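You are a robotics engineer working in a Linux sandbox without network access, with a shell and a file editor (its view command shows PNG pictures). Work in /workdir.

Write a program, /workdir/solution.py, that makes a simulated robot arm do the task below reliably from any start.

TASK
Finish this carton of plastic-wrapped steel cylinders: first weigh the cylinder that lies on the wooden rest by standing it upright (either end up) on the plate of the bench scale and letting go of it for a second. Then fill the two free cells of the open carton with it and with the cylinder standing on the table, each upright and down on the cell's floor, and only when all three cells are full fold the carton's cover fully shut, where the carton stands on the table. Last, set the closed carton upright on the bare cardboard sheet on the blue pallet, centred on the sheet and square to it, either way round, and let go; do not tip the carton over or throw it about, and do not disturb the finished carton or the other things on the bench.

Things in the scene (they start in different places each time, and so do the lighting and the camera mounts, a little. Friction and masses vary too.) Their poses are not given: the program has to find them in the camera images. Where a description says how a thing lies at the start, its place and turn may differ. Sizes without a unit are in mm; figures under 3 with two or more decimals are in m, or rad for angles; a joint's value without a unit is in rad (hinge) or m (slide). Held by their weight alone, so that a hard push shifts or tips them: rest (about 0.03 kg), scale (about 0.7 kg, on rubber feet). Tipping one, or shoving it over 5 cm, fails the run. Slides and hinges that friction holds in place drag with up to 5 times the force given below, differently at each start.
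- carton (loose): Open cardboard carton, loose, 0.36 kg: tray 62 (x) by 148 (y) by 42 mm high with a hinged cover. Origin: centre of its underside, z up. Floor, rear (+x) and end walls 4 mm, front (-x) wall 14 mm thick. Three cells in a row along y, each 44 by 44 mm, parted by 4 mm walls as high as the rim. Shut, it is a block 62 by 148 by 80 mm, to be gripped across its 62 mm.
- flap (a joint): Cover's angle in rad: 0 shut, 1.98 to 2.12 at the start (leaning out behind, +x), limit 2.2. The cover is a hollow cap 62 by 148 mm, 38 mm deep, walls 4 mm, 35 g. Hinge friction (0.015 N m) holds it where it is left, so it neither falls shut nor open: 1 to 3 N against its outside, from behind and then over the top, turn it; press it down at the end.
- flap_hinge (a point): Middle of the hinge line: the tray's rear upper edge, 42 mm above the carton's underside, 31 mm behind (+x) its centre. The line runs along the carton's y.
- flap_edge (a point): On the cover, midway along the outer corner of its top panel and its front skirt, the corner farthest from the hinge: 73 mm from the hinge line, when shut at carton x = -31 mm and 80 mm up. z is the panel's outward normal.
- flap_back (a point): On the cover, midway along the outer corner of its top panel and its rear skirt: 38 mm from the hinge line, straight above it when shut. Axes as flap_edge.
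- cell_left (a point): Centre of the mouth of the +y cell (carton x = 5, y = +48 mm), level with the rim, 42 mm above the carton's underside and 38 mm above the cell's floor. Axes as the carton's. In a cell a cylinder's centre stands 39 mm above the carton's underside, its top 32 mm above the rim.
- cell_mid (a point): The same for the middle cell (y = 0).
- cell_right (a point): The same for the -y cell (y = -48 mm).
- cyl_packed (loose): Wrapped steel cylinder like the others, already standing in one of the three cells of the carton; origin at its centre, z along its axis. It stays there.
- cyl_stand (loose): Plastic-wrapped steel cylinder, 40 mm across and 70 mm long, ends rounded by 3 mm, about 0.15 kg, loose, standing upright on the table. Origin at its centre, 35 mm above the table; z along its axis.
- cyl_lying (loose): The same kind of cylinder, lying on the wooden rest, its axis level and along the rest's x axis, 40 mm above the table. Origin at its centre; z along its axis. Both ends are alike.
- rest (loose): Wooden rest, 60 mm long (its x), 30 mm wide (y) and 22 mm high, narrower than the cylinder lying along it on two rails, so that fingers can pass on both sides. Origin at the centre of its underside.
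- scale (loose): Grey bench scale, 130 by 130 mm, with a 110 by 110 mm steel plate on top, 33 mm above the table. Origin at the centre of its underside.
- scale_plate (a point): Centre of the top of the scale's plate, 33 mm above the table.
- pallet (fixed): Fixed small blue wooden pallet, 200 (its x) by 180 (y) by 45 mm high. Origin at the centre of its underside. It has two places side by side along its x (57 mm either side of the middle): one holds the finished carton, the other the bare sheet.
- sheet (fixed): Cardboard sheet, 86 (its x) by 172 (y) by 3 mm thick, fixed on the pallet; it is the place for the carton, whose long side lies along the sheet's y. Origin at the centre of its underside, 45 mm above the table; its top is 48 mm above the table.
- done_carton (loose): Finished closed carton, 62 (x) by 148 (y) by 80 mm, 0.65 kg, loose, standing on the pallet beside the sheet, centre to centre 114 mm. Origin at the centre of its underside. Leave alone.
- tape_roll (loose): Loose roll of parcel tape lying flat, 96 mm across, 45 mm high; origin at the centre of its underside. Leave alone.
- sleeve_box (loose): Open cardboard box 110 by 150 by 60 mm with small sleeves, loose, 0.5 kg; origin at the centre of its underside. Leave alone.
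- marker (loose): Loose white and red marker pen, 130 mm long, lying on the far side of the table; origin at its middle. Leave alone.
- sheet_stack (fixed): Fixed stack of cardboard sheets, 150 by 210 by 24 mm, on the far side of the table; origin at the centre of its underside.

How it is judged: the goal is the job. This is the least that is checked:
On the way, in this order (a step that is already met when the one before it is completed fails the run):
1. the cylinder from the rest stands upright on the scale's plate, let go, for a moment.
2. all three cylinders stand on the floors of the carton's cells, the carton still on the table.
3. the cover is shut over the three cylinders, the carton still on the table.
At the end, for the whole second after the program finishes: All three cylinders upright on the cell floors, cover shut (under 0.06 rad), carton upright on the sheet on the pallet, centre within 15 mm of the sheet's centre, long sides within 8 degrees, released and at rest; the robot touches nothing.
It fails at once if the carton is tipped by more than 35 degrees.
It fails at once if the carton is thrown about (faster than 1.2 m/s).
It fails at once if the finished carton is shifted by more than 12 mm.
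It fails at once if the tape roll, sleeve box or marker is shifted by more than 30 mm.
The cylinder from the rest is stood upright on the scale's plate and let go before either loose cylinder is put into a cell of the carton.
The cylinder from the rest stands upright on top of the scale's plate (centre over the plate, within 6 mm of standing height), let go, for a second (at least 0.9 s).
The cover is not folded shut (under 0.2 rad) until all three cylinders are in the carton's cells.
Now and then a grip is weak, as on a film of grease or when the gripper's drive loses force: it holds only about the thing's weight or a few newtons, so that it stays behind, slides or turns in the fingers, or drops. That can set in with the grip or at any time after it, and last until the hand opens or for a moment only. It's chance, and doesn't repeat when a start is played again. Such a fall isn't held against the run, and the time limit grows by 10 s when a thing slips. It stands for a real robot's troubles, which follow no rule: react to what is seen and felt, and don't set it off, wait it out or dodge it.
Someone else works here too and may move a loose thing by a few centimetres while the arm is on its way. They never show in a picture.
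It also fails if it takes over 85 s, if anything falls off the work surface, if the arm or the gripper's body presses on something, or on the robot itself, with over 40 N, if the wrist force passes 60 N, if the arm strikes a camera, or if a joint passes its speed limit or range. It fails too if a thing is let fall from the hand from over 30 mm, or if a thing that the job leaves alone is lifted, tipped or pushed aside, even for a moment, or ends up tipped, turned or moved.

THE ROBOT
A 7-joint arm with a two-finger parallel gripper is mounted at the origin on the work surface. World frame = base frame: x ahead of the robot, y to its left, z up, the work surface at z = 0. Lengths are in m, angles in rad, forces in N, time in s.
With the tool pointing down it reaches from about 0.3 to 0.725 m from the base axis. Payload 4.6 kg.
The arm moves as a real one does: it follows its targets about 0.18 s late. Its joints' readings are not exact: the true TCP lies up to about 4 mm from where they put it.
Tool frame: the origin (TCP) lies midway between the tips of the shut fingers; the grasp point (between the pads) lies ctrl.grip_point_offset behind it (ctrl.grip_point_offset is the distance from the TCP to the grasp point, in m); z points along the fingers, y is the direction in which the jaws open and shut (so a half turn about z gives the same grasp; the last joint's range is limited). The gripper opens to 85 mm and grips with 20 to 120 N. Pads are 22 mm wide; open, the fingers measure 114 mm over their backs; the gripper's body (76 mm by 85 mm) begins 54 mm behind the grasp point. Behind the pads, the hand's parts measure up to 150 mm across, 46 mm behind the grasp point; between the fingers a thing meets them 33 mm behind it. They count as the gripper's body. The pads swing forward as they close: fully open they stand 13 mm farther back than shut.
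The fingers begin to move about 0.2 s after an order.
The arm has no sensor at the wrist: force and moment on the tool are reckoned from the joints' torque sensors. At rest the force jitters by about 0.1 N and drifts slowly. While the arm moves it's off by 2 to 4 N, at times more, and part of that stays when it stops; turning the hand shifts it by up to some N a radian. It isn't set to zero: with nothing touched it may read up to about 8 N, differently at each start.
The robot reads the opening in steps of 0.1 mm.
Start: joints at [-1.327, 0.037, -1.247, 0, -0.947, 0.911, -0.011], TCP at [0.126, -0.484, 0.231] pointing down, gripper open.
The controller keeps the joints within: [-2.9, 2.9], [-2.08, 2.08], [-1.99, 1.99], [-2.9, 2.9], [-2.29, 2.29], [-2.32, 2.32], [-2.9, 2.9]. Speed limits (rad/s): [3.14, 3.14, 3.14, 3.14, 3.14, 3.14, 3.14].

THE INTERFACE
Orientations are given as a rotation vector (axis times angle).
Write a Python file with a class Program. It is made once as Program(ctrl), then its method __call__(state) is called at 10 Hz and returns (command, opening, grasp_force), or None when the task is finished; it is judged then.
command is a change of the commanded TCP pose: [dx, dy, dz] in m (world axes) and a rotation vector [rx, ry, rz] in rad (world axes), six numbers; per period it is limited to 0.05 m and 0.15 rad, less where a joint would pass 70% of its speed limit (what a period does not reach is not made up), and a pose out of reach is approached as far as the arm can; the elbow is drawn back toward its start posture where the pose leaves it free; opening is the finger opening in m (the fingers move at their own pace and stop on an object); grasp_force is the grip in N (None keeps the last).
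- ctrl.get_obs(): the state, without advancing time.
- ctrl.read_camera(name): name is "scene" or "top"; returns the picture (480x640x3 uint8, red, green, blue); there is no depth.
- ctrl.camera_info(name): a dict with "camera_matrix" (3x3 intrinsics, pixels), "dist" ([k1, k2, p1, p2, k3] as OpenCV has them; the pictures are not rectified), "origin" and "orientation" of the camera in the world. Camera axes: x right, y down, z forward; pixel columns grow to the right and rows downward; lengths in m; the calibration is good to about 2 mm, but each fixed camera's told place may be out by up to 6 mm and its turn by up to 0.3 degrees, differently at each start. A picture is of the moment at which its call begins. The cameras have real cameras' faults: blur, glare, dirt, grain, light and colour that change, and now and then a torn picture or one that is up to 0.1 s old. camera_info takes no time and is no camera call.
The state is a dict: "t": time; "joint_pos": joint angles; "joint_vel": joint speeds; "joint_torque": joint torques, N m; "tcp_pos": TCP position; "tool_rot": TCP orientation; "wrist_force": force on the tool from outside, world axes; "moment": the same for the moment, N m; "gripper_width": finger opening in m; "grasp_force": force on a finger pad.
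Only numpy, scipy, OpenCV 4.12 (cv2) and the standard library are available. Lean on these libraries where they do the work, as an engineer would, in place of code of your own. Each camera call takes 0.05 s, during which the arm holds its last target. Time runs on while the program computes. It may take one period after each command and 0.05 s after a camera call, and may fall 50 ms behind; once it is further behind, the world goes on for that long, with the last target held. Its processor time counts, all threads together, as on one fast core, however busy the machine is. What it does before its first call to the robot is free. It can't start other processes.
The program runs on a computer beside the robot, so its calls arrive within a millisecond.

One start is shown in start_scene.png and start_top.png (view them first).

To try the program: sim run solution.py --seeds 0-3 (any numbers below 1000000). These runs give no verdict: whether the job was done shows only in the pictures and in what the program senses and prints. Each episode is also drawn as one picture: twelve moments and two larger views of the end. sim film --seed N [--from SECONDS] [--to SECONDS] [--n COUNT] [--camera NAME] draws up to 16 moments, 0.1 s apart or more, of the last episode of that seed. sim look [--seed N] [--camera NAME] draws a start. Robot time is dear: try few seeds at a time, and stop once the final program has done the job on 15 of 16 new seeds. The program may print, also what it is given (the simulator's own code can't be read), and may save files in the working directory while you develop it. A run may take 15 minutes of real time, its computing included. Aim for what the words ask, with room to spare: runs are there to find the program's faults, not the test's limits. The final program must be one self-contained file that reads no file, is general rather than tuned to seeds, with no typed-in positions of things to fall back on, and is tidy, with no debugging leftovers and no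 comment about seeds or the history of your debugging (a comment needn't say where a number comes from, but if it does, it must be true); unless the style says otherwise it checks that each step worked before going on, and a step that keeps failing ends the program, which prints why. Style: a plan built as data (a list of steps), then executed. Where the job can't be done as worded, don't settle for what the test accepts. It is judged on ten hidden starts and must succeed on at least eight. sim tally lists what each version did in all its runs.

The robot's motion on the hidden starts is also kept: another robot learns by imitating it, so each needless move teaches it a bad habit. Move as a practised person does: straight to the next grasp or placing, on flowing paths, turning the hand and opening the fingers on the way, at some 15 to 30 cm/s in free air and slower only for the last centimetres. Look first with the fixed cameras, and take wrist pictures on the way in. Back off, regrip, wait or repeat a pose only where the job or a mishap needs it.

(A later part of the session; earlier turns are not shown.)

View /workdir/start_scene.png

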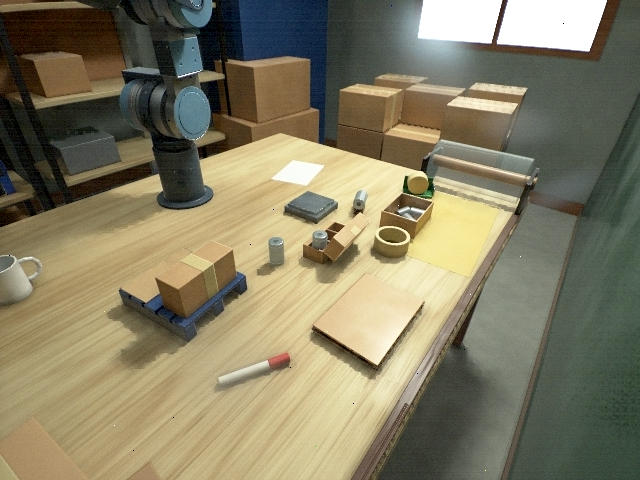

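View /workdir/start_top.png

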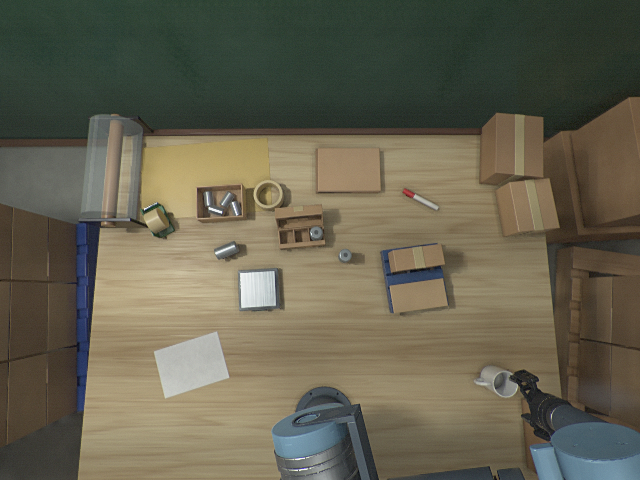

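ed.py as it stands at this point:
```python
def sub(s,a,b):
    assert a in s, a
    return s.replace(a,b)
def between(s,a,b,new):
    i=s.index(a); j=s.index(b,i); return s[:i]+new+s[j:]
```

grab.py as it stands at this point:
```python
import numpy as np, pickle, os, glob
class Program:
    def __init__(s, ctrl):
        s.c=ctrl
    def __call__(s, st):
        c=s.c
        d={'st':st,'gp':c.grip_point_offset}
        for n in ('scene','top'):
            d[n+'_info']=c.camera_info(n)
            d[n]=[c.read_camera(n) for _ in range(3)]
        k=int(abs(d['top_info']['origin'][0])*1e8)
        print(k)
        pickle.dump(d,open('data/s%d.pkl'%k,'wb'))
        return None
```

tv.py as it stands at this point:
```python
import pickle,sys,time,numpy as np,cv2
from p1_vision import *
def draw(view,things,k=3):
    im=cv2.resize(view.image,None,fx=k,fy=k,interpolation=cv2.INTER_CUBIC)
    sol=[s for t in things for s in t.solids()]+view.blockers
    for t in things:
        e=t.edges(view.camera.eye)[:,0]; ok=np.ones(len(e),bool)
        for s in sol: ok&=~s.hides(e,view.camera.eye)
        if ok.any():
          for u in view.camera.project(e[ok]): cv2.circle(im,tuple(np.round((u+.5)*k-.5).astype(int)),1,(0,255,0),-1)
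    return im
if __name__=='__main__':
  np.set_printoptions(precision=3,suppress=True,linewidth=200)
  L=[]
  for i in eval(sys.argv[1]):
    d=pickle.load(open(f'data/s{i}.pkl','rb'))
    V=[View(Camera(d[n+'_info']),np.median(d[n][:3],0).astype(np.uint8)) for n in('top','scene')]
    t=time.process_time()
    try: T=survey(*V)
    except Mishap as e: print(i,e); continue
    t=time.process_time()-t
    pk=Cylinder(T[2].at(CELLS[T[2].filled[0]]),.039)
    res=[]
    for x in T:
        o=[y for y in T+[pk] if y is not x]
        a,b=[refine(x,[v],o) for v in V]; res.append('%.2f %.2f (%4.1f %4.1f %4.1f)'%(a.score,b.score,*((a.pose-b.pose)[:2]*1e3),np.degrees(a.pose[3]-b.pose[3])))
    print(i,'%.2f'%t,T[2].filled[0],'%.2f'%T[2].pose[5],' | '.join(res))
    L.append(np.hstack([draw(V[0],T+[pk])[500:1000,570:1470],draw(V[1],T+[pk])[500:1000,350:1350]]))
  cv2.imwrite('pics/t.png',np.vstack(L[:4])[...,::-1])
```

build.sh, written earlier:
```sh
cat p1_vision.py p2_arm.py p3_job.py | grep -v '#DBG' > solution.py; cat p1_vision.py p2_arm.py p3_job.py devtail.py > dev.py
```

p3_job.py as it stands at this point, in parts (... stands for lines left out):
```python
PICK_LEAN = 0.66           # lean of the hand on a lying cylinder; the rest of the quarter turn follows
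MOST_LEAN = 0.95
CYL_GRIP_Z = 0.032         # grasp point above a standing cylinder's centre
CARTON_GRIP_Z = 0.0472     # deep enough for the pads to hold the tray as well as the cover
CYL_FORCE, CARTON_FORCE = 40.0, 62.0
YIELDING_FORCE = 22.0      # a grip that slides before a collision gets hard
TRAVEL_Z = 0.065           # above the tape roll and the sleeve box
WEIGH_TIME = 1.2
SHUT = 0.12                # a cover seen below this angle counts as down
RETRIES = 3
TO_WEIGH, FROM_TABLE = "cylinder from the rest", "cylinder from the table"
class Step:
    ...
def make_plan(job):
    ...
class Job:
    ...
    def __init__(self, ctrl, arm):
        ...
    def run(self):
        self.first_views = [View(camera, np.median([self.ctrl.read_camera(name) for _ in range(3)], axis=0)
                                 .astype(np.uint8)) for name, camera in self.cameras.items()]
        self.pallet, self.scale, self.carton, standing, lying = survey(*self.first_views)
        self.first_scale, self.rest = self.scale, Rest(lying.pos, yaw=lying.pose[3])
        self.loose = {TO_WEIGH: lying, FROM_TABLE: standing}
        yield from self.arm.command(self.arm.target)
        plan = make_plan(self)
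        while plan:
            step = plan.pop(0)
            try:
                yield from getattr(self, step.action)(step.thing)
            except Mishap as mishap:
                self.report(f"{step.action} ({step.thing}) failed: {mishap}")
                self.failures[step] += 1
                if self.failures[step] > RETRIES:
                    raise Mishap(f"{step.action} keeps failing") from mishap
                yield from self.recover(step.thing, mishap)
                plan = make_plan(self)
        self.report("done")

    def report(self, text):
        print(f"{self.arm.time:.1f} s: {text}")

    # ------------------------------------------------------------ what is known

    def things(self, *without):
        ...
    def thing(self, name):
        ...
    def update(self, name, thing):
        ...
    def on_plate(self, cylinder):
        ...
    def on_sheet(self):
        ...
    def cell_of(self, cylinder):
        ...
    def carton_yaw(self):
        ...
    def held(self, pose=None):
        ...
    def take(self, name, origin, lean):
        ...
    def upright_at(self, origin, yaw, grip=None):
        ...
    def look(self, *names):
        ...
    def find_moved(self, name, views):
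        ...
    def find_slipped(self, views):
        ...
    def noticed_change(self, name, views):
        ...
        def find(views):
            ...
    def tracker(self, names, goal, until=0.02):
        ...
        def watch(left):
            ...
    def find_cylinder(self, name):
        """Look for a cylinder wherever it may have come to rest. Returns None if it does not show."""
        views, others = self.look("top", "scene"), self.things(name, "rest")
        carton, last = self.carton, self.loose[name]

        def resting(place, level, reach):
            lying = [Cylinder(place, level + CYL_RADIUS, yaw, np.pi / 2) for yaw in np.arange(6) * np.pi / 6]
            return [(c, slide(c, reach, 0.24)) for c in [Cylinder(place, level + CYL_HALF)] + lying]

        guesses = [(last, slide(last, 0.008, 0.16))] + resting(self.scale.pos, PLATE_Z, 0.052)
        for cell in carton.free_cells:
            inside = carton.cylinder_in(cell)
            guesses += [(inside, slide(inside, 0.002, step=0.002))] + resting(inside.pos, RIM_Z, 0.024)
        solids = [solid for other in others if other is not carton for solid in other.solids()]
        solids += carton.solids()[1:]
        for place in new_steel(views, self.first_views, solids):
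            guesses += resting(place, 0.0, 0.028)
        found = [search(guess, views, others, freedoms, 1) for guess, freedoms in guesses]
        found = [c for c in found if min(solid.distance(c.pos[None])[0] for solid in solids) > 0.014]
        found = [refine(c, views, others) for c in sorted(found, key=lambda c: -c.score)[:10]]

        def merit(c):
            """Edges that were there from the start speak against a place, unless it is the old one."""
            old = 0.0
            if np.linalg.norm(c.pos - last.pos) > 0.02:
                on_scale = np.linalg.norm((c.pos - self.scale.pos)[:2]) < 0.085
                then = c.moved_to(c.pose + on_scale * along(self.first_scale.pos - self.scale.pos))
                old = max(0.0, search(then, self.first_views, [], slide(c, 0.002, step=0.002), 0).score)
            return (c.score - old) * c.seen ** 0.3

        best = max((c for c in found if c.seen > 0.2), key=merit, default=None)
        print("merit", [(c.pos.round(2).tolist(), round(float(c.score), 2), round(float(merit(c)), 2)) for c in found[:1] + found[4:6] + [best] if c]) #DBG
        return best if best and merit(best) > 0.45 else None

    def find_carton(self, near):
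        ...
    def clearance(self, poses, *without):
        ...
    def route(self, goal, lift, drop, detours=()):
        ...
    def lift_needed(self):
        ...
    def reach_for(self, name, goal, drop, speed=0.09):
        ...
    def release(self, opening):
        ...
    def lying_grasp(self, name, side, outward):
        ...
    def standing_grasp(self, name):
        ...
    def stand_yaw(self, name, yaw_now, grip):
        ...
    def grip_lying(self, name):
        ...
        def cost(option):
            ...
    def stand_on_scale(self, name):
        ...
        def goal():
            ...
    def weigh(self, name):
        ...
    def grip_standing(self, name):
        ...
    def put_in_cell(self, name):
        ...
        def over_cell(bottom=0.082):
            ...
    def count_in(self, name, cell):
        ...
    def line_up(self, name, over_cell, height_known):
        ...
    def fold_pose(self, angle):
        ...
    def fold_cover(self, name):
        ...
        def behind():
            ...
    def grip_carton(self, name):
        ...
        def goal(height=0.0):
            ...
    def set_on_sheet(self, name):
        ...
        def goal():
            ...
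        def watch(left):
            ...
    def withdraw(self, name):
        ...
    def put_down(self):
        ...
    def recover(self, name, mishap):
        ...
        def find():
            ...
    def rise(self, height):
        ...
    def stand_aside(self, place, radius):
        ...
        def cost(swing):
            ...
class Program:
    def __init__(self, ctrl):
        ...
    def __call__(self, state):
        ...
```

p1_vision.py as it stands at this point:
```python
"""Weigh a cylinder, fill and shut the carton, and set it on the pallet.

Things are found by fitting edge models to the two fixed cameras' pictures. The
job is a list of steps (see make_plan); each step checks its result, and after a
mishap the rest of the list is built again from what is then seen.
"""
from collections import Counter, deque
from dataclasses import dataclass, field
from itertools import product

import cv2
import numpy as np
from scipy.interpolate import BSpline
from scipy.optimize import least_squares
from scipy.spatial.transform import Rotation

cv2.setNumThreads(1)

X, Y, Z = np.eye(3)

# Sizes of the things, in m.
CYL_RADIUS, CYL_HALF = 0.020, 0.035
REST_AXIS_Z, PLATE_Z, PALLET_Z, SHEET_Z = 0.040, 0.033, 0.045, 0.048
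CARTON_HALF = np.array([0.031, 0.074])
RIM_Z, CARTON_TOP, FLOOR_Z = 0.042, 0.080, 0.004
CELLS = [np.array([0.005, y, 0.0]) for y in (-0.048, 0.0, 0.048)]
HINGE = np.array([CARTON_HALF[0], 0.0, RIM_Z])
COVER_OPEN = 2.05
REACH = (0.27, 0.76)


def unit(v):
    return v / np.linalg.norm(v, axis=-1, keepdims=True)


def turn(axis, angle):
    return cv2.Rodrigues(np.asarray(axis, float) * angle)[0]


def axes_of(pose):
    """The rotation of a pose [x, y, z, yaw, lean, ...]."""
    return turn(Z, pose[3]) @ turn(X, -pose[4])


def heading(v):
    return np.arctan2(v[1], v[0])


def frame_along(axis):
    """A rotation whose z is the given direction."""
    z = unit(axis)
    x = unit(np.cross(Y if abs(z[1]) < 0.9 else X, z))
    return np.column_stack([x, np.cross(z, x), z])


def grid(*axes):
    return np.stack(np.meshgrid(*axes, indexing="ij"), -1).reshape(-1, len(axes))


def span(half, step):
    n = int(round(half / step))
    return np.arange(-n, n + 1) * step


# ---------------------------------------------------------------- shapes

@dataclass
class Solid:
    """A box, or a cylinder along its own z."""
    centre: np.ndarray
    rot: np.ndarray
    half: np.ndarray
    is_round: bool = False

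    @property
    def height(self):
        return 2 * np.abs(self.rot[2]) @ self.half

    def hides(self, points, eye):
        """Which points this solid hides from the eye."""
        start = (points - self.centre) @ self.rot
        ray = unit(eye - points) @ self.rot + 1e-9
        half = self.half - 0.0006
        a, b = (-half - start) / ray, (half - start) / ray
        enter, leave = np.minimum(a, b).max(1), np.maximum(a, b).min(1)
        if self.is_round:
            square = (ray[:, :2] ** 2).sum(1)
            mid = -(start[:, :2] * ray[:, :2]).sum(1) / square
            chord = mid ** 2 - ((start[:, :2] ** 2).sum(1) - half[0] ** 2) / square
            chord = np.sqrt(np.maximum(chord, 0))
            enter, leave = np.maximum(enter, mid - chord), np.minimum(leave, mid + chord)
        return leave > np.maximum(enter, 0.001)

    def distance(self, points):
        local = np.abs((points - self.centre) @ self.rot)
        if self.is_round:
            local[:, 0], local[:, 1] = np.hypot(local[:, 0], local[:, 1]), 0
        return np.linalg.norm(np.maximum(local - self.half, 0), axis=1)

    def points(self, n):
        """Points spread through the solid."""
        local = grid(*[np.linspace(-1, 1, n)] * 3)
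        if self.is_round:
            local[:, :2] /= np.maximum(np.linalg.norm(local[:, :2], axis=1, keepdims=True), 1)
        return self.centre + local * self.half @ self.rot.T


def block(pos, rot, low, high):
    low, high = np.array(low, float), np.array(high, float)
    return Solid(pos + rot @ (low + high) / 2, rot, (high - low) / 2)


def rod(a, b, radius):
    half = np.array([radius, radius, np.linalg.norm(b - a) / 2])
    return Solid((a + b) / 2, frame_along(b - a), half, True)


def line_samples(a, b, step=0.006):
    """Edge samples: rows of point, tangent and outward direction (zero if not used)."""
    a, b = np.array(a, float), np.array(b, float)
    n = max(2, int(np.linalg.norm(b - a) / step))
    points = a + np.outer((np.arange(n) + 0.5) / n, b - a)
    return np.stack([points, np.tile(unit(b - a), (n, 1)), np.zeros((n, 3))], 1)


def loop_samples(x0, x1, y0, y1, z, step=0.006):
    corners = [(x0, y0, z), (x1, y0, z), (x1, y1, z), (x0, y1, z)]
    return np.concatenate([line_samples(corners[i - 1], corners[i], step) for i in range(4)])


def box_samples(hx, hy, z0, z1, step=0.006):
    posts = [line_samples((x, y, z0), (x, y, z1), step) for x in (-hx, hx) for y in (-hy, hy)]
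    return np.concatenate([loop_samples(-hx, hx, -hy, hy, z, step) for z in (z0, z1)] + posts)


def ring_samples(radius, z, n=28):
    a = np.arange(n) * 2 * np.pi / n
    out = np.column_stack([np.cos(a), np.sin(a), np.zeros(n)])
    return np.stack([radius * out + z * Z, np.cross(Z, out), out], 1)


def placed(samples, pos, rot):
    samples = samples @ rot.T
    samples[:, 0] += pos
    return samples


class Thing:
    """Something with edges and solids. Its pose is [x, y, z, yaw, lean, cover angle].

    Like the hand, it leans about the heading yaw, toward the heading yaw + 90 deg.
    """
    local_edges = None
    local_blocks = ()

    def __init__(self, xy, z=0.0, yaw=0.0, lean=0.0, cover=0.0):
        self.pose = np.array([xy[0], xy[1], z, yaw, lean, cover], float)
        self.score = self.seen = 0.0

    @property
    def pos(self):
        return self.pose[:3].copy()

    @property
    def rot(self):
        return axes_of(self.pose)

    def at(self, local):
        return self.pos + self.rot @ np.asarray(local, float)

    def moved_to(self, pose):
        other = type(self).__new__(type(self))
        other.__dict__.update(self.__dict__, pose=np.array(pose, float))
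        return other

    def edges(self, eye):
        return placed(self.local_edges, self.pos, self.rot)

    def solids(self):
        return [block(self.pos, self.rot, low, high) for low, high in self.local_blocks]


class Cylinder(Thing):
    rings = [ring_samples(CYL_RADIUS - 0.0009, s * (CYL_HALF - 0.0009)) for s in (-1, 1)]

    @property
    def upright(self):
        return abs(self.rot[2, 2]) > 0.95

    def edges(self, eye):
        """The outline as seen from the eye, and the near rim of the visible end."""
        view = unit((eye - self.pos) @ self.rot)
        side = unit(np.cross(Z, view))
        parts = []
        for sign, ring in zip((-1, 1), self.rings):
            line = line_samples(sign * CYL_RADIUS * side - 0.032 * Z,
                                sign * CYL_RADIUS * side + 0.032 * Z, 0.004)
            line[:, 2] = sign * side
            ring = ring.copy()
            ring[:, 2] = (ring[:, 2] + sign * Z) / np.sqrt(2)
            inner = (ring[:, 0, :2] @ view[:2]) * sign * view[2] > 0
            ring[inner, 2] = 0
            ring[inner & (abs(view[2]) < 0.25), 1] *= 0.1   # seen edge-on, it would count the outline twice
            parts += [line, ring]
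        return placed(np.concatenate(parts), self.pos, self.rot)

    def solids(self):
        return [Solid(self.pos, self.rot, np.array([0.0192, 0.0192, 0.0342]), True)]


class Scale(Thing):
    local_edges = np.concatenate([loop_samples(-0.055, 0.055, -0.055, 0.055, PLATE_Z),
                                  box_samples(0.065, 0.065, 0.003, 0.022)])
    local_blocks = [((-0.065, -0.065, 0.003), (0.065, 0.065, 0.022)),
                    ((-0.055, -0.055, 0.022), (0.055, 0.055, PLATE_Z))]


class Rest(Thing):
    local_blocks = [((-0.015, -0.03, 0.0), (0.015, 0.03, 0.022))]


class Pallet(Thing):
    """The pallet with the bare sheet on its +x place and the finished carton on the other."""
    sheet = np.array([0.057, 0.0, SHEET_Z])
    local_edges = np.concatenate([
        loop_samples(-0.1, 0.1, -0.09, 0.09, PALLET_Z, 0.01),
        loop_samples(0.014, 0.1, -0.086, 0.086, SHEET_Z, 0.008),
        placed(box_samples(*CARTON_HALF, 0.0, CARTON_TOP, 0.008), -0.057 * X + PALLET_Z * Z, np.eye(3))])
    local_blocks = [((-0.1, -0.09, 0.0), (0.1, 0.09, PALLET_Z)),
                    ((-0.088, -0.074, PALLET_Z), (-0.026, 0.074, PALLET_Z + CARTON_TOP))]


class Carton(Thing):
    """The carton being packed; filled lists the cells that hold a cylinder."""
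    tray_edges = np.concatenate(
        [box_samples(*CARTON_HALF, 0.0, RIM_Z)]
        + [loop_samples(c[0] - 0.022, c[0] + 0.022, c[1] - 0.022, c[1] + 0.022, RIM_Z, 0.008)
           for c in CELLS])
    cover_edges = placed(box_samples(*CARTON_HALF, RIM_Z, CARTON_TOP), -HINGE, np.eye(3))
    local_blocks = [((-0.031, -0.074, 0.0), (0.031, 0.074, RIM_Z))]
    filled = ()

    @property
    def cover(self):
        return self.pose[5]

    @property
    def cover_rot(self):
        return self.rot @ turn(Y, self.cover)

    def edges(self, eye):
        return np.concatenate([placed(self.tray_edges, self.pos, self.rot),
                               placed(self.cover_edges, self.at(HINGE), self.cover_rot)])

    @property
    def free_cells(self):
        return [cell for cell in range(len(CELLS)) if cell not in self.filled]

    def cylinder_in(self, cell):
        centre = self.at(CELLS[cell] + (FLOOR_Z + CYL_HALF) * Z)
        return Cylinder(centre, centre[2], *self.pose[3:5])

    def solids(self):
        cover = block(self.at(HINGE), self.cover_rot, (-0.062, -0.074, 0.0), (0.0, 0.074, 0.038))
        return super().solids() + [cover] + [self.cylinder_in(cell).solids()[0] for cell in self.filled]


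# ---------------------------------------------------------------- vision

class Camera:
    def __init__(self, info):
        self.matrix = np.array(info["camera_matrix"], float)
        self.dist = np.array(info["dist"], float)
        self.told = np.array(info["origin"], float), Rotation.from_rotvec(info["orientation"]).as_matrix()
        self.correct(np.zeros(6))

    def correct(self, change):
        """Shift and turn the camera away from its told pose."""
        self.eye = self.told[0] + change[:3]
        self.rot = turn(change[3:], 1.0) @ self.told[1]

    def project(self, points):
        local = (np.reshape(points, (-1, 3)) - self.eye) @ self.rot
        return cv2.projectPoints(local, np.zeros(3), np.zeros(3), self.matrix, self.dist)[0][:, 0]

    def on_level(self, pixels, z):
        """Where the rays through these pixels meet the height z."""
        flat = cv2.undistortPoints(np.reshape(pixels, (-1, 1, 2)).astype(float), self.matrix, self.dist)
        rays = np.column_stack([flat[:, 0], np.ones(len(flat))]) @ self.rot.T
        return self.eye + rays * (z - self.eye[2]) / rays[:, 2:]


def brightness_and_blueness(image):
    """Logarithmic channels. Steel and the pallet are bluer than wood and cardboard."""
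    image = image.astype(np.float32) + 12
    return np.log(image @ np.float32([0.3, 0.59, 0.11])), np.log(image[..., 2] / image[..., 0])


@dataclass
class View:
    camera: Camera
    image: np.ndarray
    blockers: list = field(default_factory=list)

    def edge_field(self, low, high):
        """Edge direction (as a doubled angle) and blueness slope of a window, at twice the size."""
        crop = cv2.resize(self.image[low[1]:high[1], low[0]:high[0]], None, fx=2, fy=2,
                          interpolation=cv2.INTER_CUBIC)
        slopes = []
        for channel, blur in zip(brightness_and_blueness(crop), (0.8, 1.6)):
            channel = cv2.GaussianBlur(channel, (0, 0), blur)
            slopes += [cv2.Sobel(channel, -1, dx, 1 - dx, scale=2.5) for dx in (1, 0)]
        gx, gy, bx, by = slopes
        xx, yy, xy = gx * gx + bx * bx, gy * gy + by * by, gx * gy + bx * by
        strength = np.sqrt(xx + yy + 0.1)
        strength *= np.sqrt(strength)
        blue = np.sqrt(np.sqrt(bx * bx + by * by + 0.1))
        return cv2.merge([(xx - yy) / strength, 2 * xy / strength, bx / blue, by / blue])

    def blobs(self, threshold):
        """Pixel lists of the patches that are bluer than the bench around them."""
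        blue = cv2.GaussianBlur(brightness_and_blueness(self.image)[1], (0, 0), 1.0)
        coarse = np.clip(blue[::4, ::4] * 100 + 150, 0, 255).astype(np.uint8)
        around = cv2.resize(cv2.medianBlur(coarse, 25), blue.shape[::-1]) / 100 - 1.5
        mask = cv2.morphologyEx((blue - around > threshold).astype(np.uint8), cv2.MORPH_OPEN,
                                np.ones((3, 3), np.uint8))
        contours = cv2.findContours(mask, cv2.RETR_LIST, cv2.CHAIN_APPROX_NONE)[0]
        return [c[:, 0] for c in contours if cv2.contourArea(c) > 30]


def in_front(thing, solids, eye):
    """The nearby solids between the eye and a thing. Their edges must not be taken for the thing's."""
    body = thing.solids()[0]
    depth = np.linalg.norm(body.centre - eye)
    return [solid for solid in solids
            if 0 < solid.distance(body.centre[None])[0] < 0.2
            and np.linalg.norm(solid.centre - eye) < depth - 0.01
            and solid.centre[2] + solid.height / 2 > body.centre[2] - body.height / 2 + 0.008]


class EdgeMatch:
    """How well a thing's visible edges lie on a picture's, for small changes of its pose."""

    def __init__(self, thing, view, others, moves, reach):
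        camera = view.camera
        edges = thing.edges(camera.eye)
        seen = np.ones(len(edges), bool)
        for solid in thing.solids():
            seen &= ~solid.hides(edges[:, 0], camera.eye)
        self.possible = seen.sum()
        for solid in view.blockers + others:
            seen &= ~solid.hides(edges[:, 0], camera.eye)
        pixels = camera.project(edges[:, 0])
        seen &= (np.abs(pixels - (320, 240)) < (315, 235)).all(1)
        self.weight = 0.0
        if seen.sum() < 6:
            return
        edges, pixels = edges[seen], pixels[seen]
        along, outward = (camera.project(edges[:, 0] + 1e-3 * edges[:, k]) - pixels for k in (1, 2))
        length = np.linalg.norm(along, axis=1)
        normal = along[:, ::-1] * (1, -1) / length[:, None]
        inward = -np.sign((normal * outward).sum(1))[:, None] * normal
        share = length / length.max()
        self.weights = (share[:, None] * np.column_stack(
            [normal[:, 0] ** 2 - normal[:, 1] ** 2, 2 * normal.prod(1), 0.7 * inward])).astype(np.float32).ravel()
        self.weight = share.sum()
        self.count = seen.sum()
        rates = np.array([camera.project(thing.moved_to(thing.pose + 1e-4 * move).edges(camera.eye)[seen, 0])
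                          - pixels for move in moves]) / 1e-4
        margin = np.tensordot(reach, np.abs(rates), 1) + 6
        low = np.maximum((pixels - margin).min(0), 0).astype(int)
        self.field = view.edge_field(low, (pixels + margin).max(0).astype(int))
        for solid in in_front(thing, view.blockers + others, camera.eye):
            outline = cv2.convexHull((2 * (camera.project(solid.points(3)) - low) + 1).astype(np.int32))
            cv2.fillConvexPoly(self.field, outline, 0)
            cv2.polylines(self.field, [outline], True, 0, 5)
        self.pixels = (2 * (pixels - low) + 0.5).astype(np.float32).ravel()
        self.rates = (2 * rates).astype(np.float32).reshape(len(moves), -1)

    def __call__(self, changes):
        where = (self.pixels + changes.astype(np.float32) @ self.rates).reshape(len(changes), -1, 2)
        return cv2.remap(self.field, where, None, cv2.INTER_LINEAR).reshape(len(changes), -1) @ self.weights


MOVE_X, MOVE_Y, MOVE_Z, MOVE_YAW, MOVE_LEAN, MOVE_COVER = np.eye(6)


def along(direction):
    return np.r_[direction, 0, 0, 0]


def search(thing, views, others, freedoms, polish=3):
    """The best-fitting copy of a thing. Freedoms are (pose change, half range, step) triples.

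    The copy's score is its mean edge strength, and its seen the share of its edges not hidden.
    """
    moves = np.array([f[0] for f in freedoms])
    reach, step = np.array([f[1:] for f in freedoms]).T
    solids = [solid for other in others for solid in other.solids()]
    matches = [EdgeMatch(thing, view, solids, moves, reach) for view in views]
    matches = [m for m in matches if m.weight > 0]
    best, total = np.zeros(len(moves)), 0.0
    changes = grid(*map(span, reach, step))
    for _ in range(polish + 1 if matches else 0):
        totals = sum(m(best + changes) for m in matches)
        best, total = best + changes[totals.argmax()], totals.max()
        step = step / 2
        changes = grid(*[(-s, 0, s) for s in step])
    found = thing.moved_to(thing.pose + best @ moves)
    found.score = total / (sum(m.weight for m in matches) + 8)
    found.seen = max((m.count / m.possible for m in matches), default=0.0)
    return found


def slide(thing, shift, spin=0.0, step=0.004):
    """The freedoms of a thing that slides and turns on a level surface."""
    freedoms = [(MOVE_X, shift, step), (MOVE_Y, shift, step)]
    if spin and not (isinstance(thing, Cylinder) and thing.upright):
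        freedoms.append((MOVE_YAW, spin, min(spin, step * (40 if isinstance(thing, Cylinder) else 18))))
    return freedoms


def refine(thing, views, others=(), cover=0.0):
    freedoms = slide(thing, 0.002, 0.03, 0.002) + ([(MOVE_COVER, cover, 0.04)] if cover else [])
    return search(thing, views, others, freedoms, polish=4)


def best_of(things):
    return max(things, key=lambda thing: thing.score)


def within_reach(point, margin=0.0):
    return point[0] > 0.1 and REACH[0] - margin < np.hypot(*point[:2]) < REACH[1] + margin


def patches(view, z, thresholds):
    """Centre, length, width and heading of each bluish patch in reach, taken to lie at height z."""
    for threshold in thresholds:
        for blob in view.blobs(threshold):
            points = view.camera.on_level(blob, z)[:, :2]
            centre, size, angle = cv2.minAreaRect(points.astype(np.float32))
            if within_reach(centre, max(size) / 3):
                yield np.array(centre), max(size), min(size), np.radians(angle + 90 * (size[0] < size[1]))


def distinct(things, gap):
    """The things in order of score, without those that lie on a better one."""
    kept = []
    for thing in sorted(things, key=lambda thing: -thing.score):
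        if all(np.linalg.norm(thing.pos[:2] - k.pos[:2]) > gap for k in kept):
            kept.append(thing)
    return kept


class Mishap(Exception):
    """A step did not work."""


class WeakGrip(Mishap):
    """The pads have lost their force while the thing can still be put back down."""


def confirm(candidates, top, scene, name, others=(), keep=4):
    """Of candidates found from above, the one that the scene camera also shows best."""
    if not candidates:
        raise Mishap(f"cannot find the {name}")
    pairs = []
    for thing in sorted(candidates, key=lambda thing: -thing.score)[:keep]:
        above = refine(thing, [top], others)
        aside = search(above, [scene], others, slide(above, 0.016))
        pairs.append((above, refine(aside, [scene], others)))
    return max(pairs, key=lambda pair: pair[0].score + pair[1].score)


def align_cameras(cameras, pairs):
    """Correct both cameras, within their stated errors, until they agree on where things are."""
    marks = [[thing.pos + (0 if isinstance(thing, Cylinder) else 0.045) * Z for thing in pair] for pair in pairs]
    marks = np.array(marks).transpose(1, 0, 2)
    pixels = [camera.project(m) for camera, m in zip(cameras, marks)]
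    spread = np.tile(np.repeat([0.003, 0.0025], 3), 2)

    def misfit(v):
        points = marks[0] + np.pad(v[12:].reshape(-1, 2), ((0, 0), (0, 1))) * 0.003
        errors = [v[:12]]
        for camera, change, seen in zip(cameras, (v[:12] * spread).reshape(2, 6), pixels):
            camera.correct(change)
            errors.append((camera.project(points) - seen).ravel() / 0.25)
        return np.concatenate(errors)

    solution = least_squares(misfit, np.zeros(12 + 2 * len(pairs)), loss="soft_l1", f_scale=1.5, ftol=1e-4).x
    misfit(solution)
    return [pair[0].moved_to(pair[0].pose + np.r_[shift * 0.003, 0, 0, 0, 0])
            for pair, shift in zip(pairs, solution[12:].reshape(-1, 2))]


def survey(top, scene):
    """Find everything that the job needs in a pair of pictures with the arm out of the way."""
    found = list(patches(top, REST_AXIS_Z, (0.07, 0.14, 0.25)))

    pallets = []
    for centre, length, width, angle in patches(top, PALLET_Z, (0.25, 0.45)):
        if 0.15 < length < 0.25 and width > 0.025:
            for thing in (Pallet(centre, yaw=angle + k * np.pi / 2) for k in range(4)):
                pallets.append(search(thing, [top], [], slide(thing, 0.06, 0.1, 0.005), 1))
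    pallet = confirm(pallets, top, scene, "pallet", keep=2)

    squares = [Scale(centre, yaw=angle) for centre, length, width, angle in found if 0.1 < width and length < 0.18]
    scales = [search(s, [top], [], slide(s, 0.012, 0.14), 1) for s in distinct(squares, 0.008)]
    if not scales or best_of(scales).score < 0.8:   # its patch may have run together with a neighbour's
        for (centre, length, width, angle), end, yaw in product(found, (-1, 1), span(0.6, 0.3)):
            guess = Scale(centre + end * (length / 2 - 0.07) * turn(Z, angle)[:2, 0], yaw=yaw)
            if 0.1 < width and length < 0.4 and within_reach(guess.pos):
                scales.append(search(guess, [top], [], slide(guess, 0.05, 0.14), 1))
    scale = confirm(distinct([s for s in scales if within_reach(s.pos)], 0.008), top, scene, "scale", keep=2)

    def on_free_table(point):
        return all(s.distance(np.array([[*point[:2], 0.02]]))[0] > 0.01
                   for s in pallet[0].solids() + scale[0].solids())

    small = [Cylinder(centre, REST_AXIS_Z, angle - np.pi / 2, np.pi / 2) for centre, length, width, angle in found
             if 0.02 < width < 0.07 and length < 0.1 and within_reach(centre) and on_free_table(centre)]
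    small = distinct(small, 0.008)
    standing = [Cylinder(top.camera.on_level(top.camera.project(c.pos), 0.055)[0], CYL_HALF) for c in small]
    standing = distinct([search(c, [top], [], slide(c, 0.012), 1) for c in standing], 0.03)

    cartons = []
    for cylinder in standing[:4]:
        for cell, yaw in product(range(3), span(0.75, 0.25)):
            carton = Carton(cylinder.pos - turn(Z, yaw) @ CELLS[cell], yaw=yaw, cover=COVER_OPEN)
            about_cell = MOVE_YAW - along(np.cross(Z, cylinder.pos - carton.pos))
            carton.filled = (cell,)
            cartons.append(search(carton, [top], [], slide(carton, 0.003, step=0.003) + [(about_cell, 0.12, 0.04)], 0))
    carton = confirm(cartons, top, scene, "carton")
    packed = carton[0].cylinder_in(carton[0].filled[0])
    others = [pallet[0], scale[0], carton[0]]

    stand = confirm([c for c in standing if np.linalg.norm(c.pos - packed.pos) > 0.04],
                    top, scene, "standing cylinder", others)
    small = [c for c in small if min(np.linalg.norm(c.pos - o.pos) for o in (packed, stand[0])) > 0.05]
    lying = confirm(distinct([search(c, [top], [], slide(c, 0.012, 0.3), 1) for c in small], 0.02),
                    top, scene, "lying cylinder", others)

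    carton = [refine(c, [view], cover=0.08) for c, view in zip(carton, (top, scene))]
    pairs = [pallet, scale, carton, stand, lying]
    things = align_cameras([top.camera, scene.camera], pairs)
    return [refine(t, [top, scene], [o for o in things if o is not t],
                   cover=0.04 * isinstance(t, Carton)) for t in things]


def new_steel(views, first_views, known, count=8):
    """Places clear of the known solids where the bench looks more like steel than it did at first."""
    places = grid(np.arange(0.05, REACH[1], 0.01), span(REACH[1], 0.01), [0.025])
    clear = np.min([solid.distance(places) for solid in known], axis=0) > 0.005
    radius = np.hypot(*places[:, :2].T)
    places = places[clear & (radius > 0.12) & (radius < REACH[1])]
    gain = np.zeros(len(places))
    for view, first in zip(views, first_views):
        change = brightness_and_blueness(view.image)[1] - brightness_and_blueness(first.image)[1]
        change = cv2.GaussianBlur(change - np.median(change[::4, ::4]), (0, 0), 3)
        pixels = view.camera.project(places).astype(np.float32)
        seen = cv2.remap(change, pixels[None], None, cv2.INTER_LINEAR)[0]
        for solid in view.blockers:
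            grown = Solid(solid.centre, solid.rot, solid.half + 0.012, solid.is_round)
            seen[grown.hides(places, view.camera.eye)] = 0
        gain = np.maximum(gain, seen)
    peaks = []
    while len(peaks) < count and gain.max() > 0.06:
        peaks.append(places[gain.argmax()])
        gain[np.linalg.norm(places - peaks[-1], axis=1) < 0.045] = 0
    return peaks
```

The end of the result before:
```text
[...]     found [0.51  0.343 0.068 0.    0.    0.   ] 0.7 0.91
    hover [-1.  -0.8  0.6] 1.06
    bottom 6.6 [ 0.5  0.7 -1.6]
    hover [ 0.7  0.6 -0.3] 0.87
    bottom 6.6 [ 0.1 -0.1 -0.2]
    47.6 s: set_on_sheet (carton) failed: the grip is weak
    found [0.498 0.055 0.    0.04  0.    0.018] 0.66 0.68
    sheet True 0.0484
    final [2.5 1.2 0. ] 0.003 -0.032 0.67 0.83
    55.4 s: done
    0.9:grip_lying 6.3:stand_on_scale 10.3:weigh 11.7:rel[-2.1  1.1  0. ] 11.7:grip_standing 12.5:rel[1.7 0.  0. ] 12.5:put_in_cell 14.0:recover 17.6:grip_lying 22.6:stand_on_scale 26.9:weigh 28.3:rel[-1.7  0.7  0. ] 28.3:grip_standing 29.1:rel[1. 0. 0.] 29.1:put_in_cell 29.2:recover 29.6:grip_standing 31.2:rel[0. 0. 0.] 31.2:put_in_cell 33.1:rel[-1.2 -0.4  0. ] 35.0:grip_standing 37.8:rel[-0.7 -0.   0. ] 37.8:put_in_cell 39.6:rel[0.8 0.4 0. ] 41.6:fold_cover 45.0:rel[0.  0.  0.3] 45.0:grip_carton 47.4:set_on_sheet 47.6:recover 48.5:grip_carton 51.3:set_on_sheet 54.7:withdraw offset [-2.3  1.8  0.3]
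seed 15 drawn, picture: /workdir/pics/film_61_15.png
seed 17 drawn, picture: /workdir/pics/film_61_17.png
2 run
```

```bash
cd /workdir; python3 - <<'E'
from ed import *
s=open('p3_job.py').read()
s=sub(s,'''        return best if best and merit(best) > 0.45 else None
''','''        on_open_table = best and best.pose[2] <= CYL_HALF and np.linalg.norm(best.pos - last.pos) > 0.02
        return best if best and merit(best) > (0.72 if on_open_table else 0.45) else None
''')
s=between(s,"        self.first_views = [","        plan = make_plan(self)\n        while",'''        yield from self.survey_bench()
''')
s=sub(s,"    def report(self",'''    def survey_bench(self):
        for _ in range(RETRIES):
            self.first_views = [
                View(camera, np.median([self.ctrl.read_camera(name) for _ in range(3)], axis=0).astype(np.uint8))
                for name, camera in self.cameras.items()]
            try:
                self.pallet, self.scale, self.carton, standing, lying = survey(*self.first_views)
                break
            except Mishap as mishap:
                self.report(mishap)
                yield from self.arm.wait(0.5)
        else:
            raise Mishap("the things on the bench cannot be made out")
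        self.first_scale, self.rest = self.scale, Rest(lying.pos, yaw=lying.pose[3])
        self.loose = {TO_WEIGH: lying, FROM_TABLE: standing}
        yield from self.arm.wait(PERIOD)

    def report(self''')
open('p3_job.py','w').write(s)
s=open('p1_vision.py').read()
s=sub(s,'''    return max(pairs, key=lambda pair: pair[0].score + pair[1].score)''','''    above, aside = max(pairs, key=lambda pair: pair[0].score + pair[1].score)
    if above.score + aside.score < 1.0:
        raise Mishap(f"cannot make out the {name}")
    return above, aside''')
open('p1_vision.py','w').write(s)
E
sh build.sh; (cat dev.py inj.py; echo "FAULTS=[('set_on_sheet',1,1.75,2,.07)]") > f2.py; sim run f2.py --seeds 15,18,19
sim run grab.py --seeds 32-71 | grep -E '^ +[0-9]+$' > ids; i=32; for k in $(cat ids); do mv data/s$k.pkl data/s$i.pkl; i=$((i+1)); done;  OMP_NUM_THREADS=1 python3 tv.py 'range(32,72)'
```

```text
seed 15: stopped at 51.99 s: the force at the wrist passed 60 N (51.99 s, 7.89 s of it while the program computed)
  peaks (forces smoothed over 0.04 s; joint_speed as a share of its limit): {'wrist_N': 60.6, 'joint_speed': 0.47}
  printed:
    key 380726
    hover [-1.6 -1.4 -0.1] 1.13
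    bottom 6.9 [-0.1  1.5 -1.6]
    hover [1.5 1.4 0.8] 0.91
    bottom 6.6 [-1.5  0.6  0. ]
    INJECT set_on_sheet 31.9
    slipratio -0.00 0.08 [-0.032  0.038]
    slipratio 0.14 0.21 [-0.002 -0.056]
    33.1 s: set_on_sheet (carton) failed: it slipped out of the fingers
    found [ 0.552 -0.418  0.     0.028  0.     0.648] 0.61 0.7
    41.9 s: fold_cover (carton) failed: the cover was not felt to come down
    found [ 0.531 -0.421  0.     0.027  0.    -0.123] 0.59 0.62
seed 18: stopped at 32.08 s: the force at the wrist passed 60 N (32.08 s, 1.13 s of it while the program computed)
  peaks (forces smoothed over 0.04 s; joint_speed as a share of its limit): {'wrist_N': 61.78, 'joint_speed': 0.37}; upsets: ['scale was moved 35 mm at 5.1 s']
  printed:
    key 393793
    7.8 s: the scale has been moved
    hover [-2.2 -1.6 -0.5] 1.15
    bottom 6.6 [-0.5 -0.4 -0.6]
    hover [ 0.5  0.4 -1.4] 0.92
    bottom 6.7 [-0.4 -0.1  0.8]
    INJECT set_on_sheet 31.5
seed 19: ran (41.13 s, 1.72 s of it while the program computed)
  peaks (forces smoothed over 0.04 s; joint_speed as a share of its limit): {'wrist_N': 24.16, 'joint_speed': 0.63}
  printed:
    key 406320
    6.2 s: stand_on_scale (cylinder from the rest) failed: the grip is weak
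    merit [([0.43, 0.17, 0.04], 1.32, 1.25), ([0.5, -0.06, 0.06], 0.75, 0.28), ([0.53, -0.0, 0.06], 0.55, 0.17), ([0.43, 0.17, 0.04], 1.32, 1.25)]
    found [0.427 0.171 0.04  0.168 1.571 0.   ] 1.32 0.83
    hover [1.2 1.1 4.3] 1.01
    bottom 6.7 [ 0.1  0.2 -0. ]
    hover [0.4 0.5 1.1] 1.11
    bottom 6.3 [-2.2  0.5  0.4]
    31.7 s: set_on_sheet (carton) failed: the grip is weak
    found [ 0.504 -0.055  0.    -0.355  0.    -0.018] 0.7 0.84
    sheet True 0.0486
    final [ 2.3 -1.6  0. ] -0.008 0.105 0.93 0.95
    39.7 s: done
    1.0:grip_lying 6.0:stand_on_scale 6.2:recover 7.2:grip_lying 8.7:stand_on_scale 12.7:weigh 14.1:rel[ 1.4 -3.2  0. ] 14.1:grip_standing 14.9:put_in_cell 17.1:rel[-0.2  2.6  0. ] 19.1:grip_standing 21.9:rel[-3.   1.2  0. ] 21.9:put_in_cell 23.7:rel[-0.   0.9  0. ] 25.7:fold_cover 29.1:rel[0.  0.  0.3] 29.1:grip_carton 31.5:set_on_sheet 31.7:recover 32.6:grip_carton 35.4:set_on_sheet 39.0:withdraw offset [-1.8  1.5  0.3]
seed 15 drawn, picture: /workdir/pics/film_64_15.png
seed 18 drawn, picture: /workdir/pics/film_64_18.png
seed 19 drawn, picture: /workdir/pics/film_64_19.png
3 run
32 2.69 0 2.07 1.16 0.90 ( 0.4  0.5  0.2) | 1.05 1.03 ( 0.1  0.0 -1.0) | 0.74 1.22 (-0.7 -0.1 -0.1) | 1.34 1.29 (-0.5 -0.1  0.0) | 1.22 1.28 (-1.2  1.6  0.2)
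33 2.66 0 2.05 1.18 1.17 ( 0.1  1.1 -0.2) | 1.18 1.19 ( 0.3  0.4 -0.3) | 0.75 1.02 (-1.0 -0.4  0.9) | 1.50 1.24 ( 0.2 -0.1  0.0) | 1.48 1.26 ( 0.4 -0.5 -1.8)
34 2.32 0 2.03 1.43 0.85 ( 0.4 -0.4  0.8) | 1.38 1.14 (-1.4  1.9 -0.5) | 0.92 0.79 ( 0.1  0.4  0.1) | 1.49 1.30 (-0.6  0.4  0.0) | 1.81 1.37 ( 0.9 -2.4 -1.1)
35 2.71 0 1.98 1.49 1.32 (-0.4  0.9  0.0) | 1.13 1.09 (-0.9  1.5 -0.3) | 0.60 0.84 (-1.1 -0.3 -0.5) | 1.46 0.46 ( 0.5 -0.3  0.0) | 1.82 1.43 ( 0.2 -0.1 -0.6)
36 2.51 0 2.07 1.28 0.90 (-0.9  0.5  0.2) | 1.19 1.14 ( 0.7  2.0  0.1) | 0.96 0.75 (-1.0  1.3  0.0) | 1.37 1.23 ( 1.4 -1.3  0.0) | 1.55 1.28 ( 0.0 -2.7 -0.9)
37 6.39 0 2.02 1.14 1.30 ( 0.8 -0.1  0.3) | 0.82 1.07 ( 0.0  1.2 -0.1) | 0.79 1.10 (-0.6 -0.8  0.4) | 1.42 1.24 (-0.2  0.5  0.0) | 1.65 1.39 (-0.4  1.3  0.8)
38 2.96 0 2.10 1.30 1.10 ( 0.8  0.6  0.2) | 1.23 0.93 (-0.9  2.2 -0.2) | 0.98 0.62 (-0.6  0.5 -0.1) | 1.41 1.16 (-2.5  2.0  0.0) | 1.61 1.12 ( 0.0 -1.4  1.0)
39 2.64 0 2.06 1.13 0.86 ( 0.5  0.5  0.1) | 1.18 0.90 (-0.7  1.7  1.4) | 0.85 0.94 (-0.9 -0.1  0.3) | 0.65 1.27 (-1.5 -0.1  0.0) | 1.76 1.33 ( 0.1 -1.7  1.6)
40 2.06 0 2.05 1.11 1.13 (-0.3 -0.4  0.0) | 1.34 1.11 ( 0.6 -0.1 -0.8) | 0.83 1.09 ( 0.2 -1.3  0.0) | 1.56 1.07 ( 0.6  0.0  0.0) | 1.64 1.14 (-0.2 -1.4 -2.0)
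41 2.77 0 2.09 1.02 1.35 (-0.2 -0.2 -0.4) | 1.12 1.28 (-1.4  1.7  0.2) | 0.76 0.98 (-0.1 -0.3 -0.2) | 1.27 1.37 ( 0.5  0.1  0.0) | 1.57 1.43 ( 2.1 -3.0 -0.3)
42 2.80 0 1.99 1.14 1.41 (-0.5  0.0  0.2) | 1.32 1.14 (-2.7  1.6  0.2) | 0.86 0.63 ( 0.1  0.1 -0.1) | 1.33 0.00 ( 0.0  0.0  0.0) | 1.79 1.56 ( 0.1 -0.6  1.4)
43 2.06 0 2.05 1.32 1.37 (-0.1  0.2  0.1) | 1.27 0.98 ( 0.6 -0.9  0.1) | 0.70 0.82 (-0.1 -1.5  0.6) | 1.44 1.22 (-0.1 -0.5  0.0) | 1.87 1.14 ( 0.0 -0.5  1.0)
44 1.81 0 1.98 1.37 1.34 (-0.4  0.5 -0.2) | 1.31 1.10 (-0.9  0.0 -0.6) | 0.96 0.87 ( 0.5 -1.0 -0.1) | 1.53 1.06 (-0.2  0.1  0.0) | 1.66 0.81 ( 0.5 -1.4  0.3)
45 2.29 0 2.06 1.32 1.53 (-0.2 -0.1 -0.1) | 1.26 1.29 ( 0.9  1.2 -1.6) | 0.76 1.24 ( 1.1 -1.6  0.2) | 1.38 1.17 ( 0.5 -0.5  0.0) | 1.69 1.23 ( 0.5 -1.4 -0.4)
46 5.52 0 2.10 1.38 1.33 (-0.6  0.1  0.0) | 1.02 1.26 ( 0.1  0.9 -0.1) | 0.64 1.09 (-1.4  0.0  0.3) | 1.28 1.29 ( 0.9 -0.3  0.0) | 1.60 1.32 ( 0.0 -1.1 -0.1)
47 2.60 0 2.10 1.08 1.52 ( 0.4 -0.1 -0.5) | 1.09 1.26 (-0.1  0.5 -1.2) | 0.81 1.27 ( 0.0 -0.1 -0.4) | 1.42 1.31 (-0.9  1.6  0.0) | 1.44 1.34 (-0.7  0.9 -1.1)
48 2.69 0 2.06 1.41 1.54 (-0.2  0.1  0.0) | 1.27 0.98 (-2.4  1.2 -0.8) | 0.84 1.01 (-1.5 -1.3  0.1) | 1.50 1.23 (-0.5 -0.1  0.0) | 1.63 0.86 ( 2.6 -1.3 -0.3)
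49 2.24 0 2.06 1.32 0.94 (-0.5  0.4 -0.4) | 1.26 1.08 ( 0.1  1.0 -0.2) | 0.88 0.98 ( 0.0 -0.3 -0.8) | 1.45 1.17 (-0.5  0.3  0.0) | 1.69 1.23 ( 0.4 -0.5 -1.4)
50 2.83 0 1.98 1.18 1.16 ( 1.0  0.4 -0.4) | 1.20 1.15 (-0.2  4.2  0.9) | 0.74 0.70 (-1.7  0.1  0.1) | 1.39 1.15 (-0.9 -0.4  0.0) | 1.34 0.97 ( 1.2 -2.8  2.1)
51 2.34 0 2.14 1.16 0.93 ( 0.2  0.9 -0.3) | 1.21 0.84 ( 0.9  0.7  0.5) | 0.64 0.42 ( 0.7 -0.5 -0.9) | 1.46 0.91 ( 0.6 -0.8  0.0) | 1.71 1.07 ( 0.5 -1.2 -0.1)
52 2.21 0 2.05 1.36 1.49 ( 1.1  0.0  0.3) | 1.24 1.25 ( 1.4  1.3  0.1) | 0.84 0.83 (-1.0 -1.0  0.1) | 1.69 1.25 (-1.1 -0.1  0.0) | 1.64 1.22 ( 1.3 -1.0  0.2)
53 1.93 0 1.98 1.20 1.37 (-0.1 -0.5  0.6) | 1.26 1.19 (-0.5  0.9  0.2) | 0.96 0.89 (-0.5 -0.8  1.1) | 1.51 1.31 ( 0.0 -0.4  0.0) | 1.68 1.30 ( 1.2 -3.3  1.2)
54 2.09 0 1.98 1.26 1.40 ( 0.6 -0.2 -0.1) | 1.35 1.41 (-0.1  0.1 -0.3) | 0.63 1.05 (-1.0  0.0  0.1) | 1.45 1.03 ( 0.0  0.0  0.0) | 1.65 1.32 (-1.1  0.6 -0.3)
55 2.01 0 2.10 1.41 1.34 (-0.5  0.7  0.3) | 1.28 1.01 ( 1.6 -0.3 -1.0) | 0.62 0.77 ( 0.1 -1.1 -0.6) | 1.47 1.24 ( 0.6 -0.1  0.0) | 1.85 1.35 ( 0.5 -0.3 -0.4)
56 3.33 0 2.05 1.30 0.71 ( 1.4  1.2 -0.6) | 1.19 0.00 (-0.6 -0.4 -1.6) | 0.72 0.57 (-0.6 -0.1  0.3) | 1.32 0.91 ( 1.1  0.1  0.0) | 1.54 0.88 ( 0.1 -0.2 -0.1)
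57 1.89 0 2.01 1.54 1.43 ( 0.1  0.4  0.3) | 1.20 1.04 (-0.4  1.5  0.0) | 0.72 1.08 (-1.0 -1.0  0.0) | 1.46 1.03 ( 0.5 -0.6  0.0) | 1.70 1.19 (-2.1  0.3 -2.6)
58 2.19 0 2.08 1.18 1.16 ( 1.0  0.0 -0.3) | 1.15 1.16 (-0.9  0.5 -0.2) | 0.66 0.93 (-1.1 -0.3  0.0) | 1.44 1.25 ( 0.1  0.1  0.0) | 1.56 1.29 (-0.4  0.4  0.5)
59 2.29 0 2.00 1.25 1.34 (-0.5  0.0  0.3) | 1.12 0.84 ( 0.4  1.4 -0.5) | 0.77 0.64 (-0.8  0.1 -0.6) | 1.48 1.18 ( 0.7 -0.5  0.0) | 1.39 1.15 ( 0.6 -2.1 -0.4)
60 1.67 0 2.09 1.11 1.40 ( 0.5  0.0 -0.6) | 1.24 1.15 ( 0.4  2.1  0.9) | 0.82 0.91 (-1.9  0.0  0.4) | 1.41 1.43 ( 0.0  0.9  0.0) | 1.79 1.48 ( 1.2 -0.1  0.0)
61 2.20 0 2.02 1.31 0.91 ( 0.5  0.0 -0.5) | 1.36 1.12 ( 0.5  0.6 -0.4) | 0.91 0.81 (-0.1  0.0 -0.6) | 1.43 1.07 ( 0.5 -1.1  0.0) | 1.52 1.20 ( 0.7 -1.6  1.2)
62 2.27 0 2.09 1.43 1.28 (-2.0  0.8  0.1) | 1.23 1.10 ( 0.3  0.4 -0.5) | 0.70 0.90 ( 0.5 -0.8 -0.1) | 1.35 1.05 ( 0.4 -0.5  0.0) | 1.75 0.81 (-0.1  1.0 -1.3)
63 2.52 0 2.00 1.30 1.00 ( 0.2  0.0 -0.2) | 1.07 1.05 (-0.2 -0.7 -1.5) | 0.96 0.92 (-0.2 -1.3 -0.6) | 1.49 1.18 (-0.5 -0.3  0.0) | 1.71 1.04 (-0.1  0.4 -0.6)
64 2.00 0 2.08 1.47 1.47 ( 0.4  0.5  0.0) | 1.25 1.11 ( 0.1  1.2 -0.5) | 0.74 0.98 (-1.7 -1.0 -0.2) | 1.51 1.30 ( 0.1  0.3  0.0) | 1.66 1.29 ( 0.5  0.3  0.6)
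65 2.71 0 2.10 1.22 1.42 (-0.2  1.7  0.4) | 1.24 1.13 (-0.2  2.5  0.1) | 1.00 0.90 (-0.7 -0.1  0.3) | 1.44 1.07 ( 2.0 -1.1  0.0) | 1.54 1.40 ( 0.4 -2.4 -0.1)
66 2.38 0 2.04 1.29 1.09 ( 0.2  1.0  0.0) | 1.12 1.20 (-0.6  1.5  0.8) | 0.65 1.04 (-1.5 -0.1  0.5) | 1.39 0.76 ( 1.1 -1.5  0.0) | 1.63 1.24 (-1.1  2.0  0.1)
67 2.35 0 2.05 1.12 1.07 ( 0.5  0.4  0.2) | 1.31 1.16 ( 0.1  1.6 -1.2) | 0.79 1.09 (-1.0  0.3 -0.2) | 1.48 1.27 (-1.2  0.6  0.0) | 1.74 1.40 (-0.9  1.1 -0.6)
68 2.48 0 2.10 1.16 1.02 ( 1.8 -0.6 -0.3) | 1.28 1.15 (-0.6  1.4 -0.2) | 0.70 1.05 (-0.4 -0.4  0.4) | 1.41 0.95 (-1.1  0.6  0.0) | 1.63 1.05 ( 0.2 -0.6 -1.0)
69 2.32 0 2.05 1.22 1.16 ( 0.1  0.0  0.3) | 1.25 1.07 (-0.4  0.9  0.3) | 0.97 0.81 ( 0.1 -1.0  0.2) | 1.48 1.22 (-0.7  0.3  0.0) | 1.71 1.34 ( 2.0 -3.7 -1.2)
70 2.27 0 2.07 1.28 1.31 ( 0.1 -0.6 -0.5) | 1.23 1.10 (-0.3  1.2 -0.1) | 0.87 0.90 (-0.2  0.3  0.1) | 1.41 1.26 (-1.1 -0.3  0.0) | 1.90 1.44 ( 1.2 -2.2 -1.6)
71 2.39 0 1.99 1.30 1.06 (-0.1  1.1 -0.3) | 1.34 1.15 ( 0.1  0.0 -1.0) | 0.84 1.19 ( 0.0 -0.6 -0.8) | 1.50 1.15 (-0.6  0.3  0.0) | 1.72 1.17 ( 0.3 -0.6 -0.8)
```

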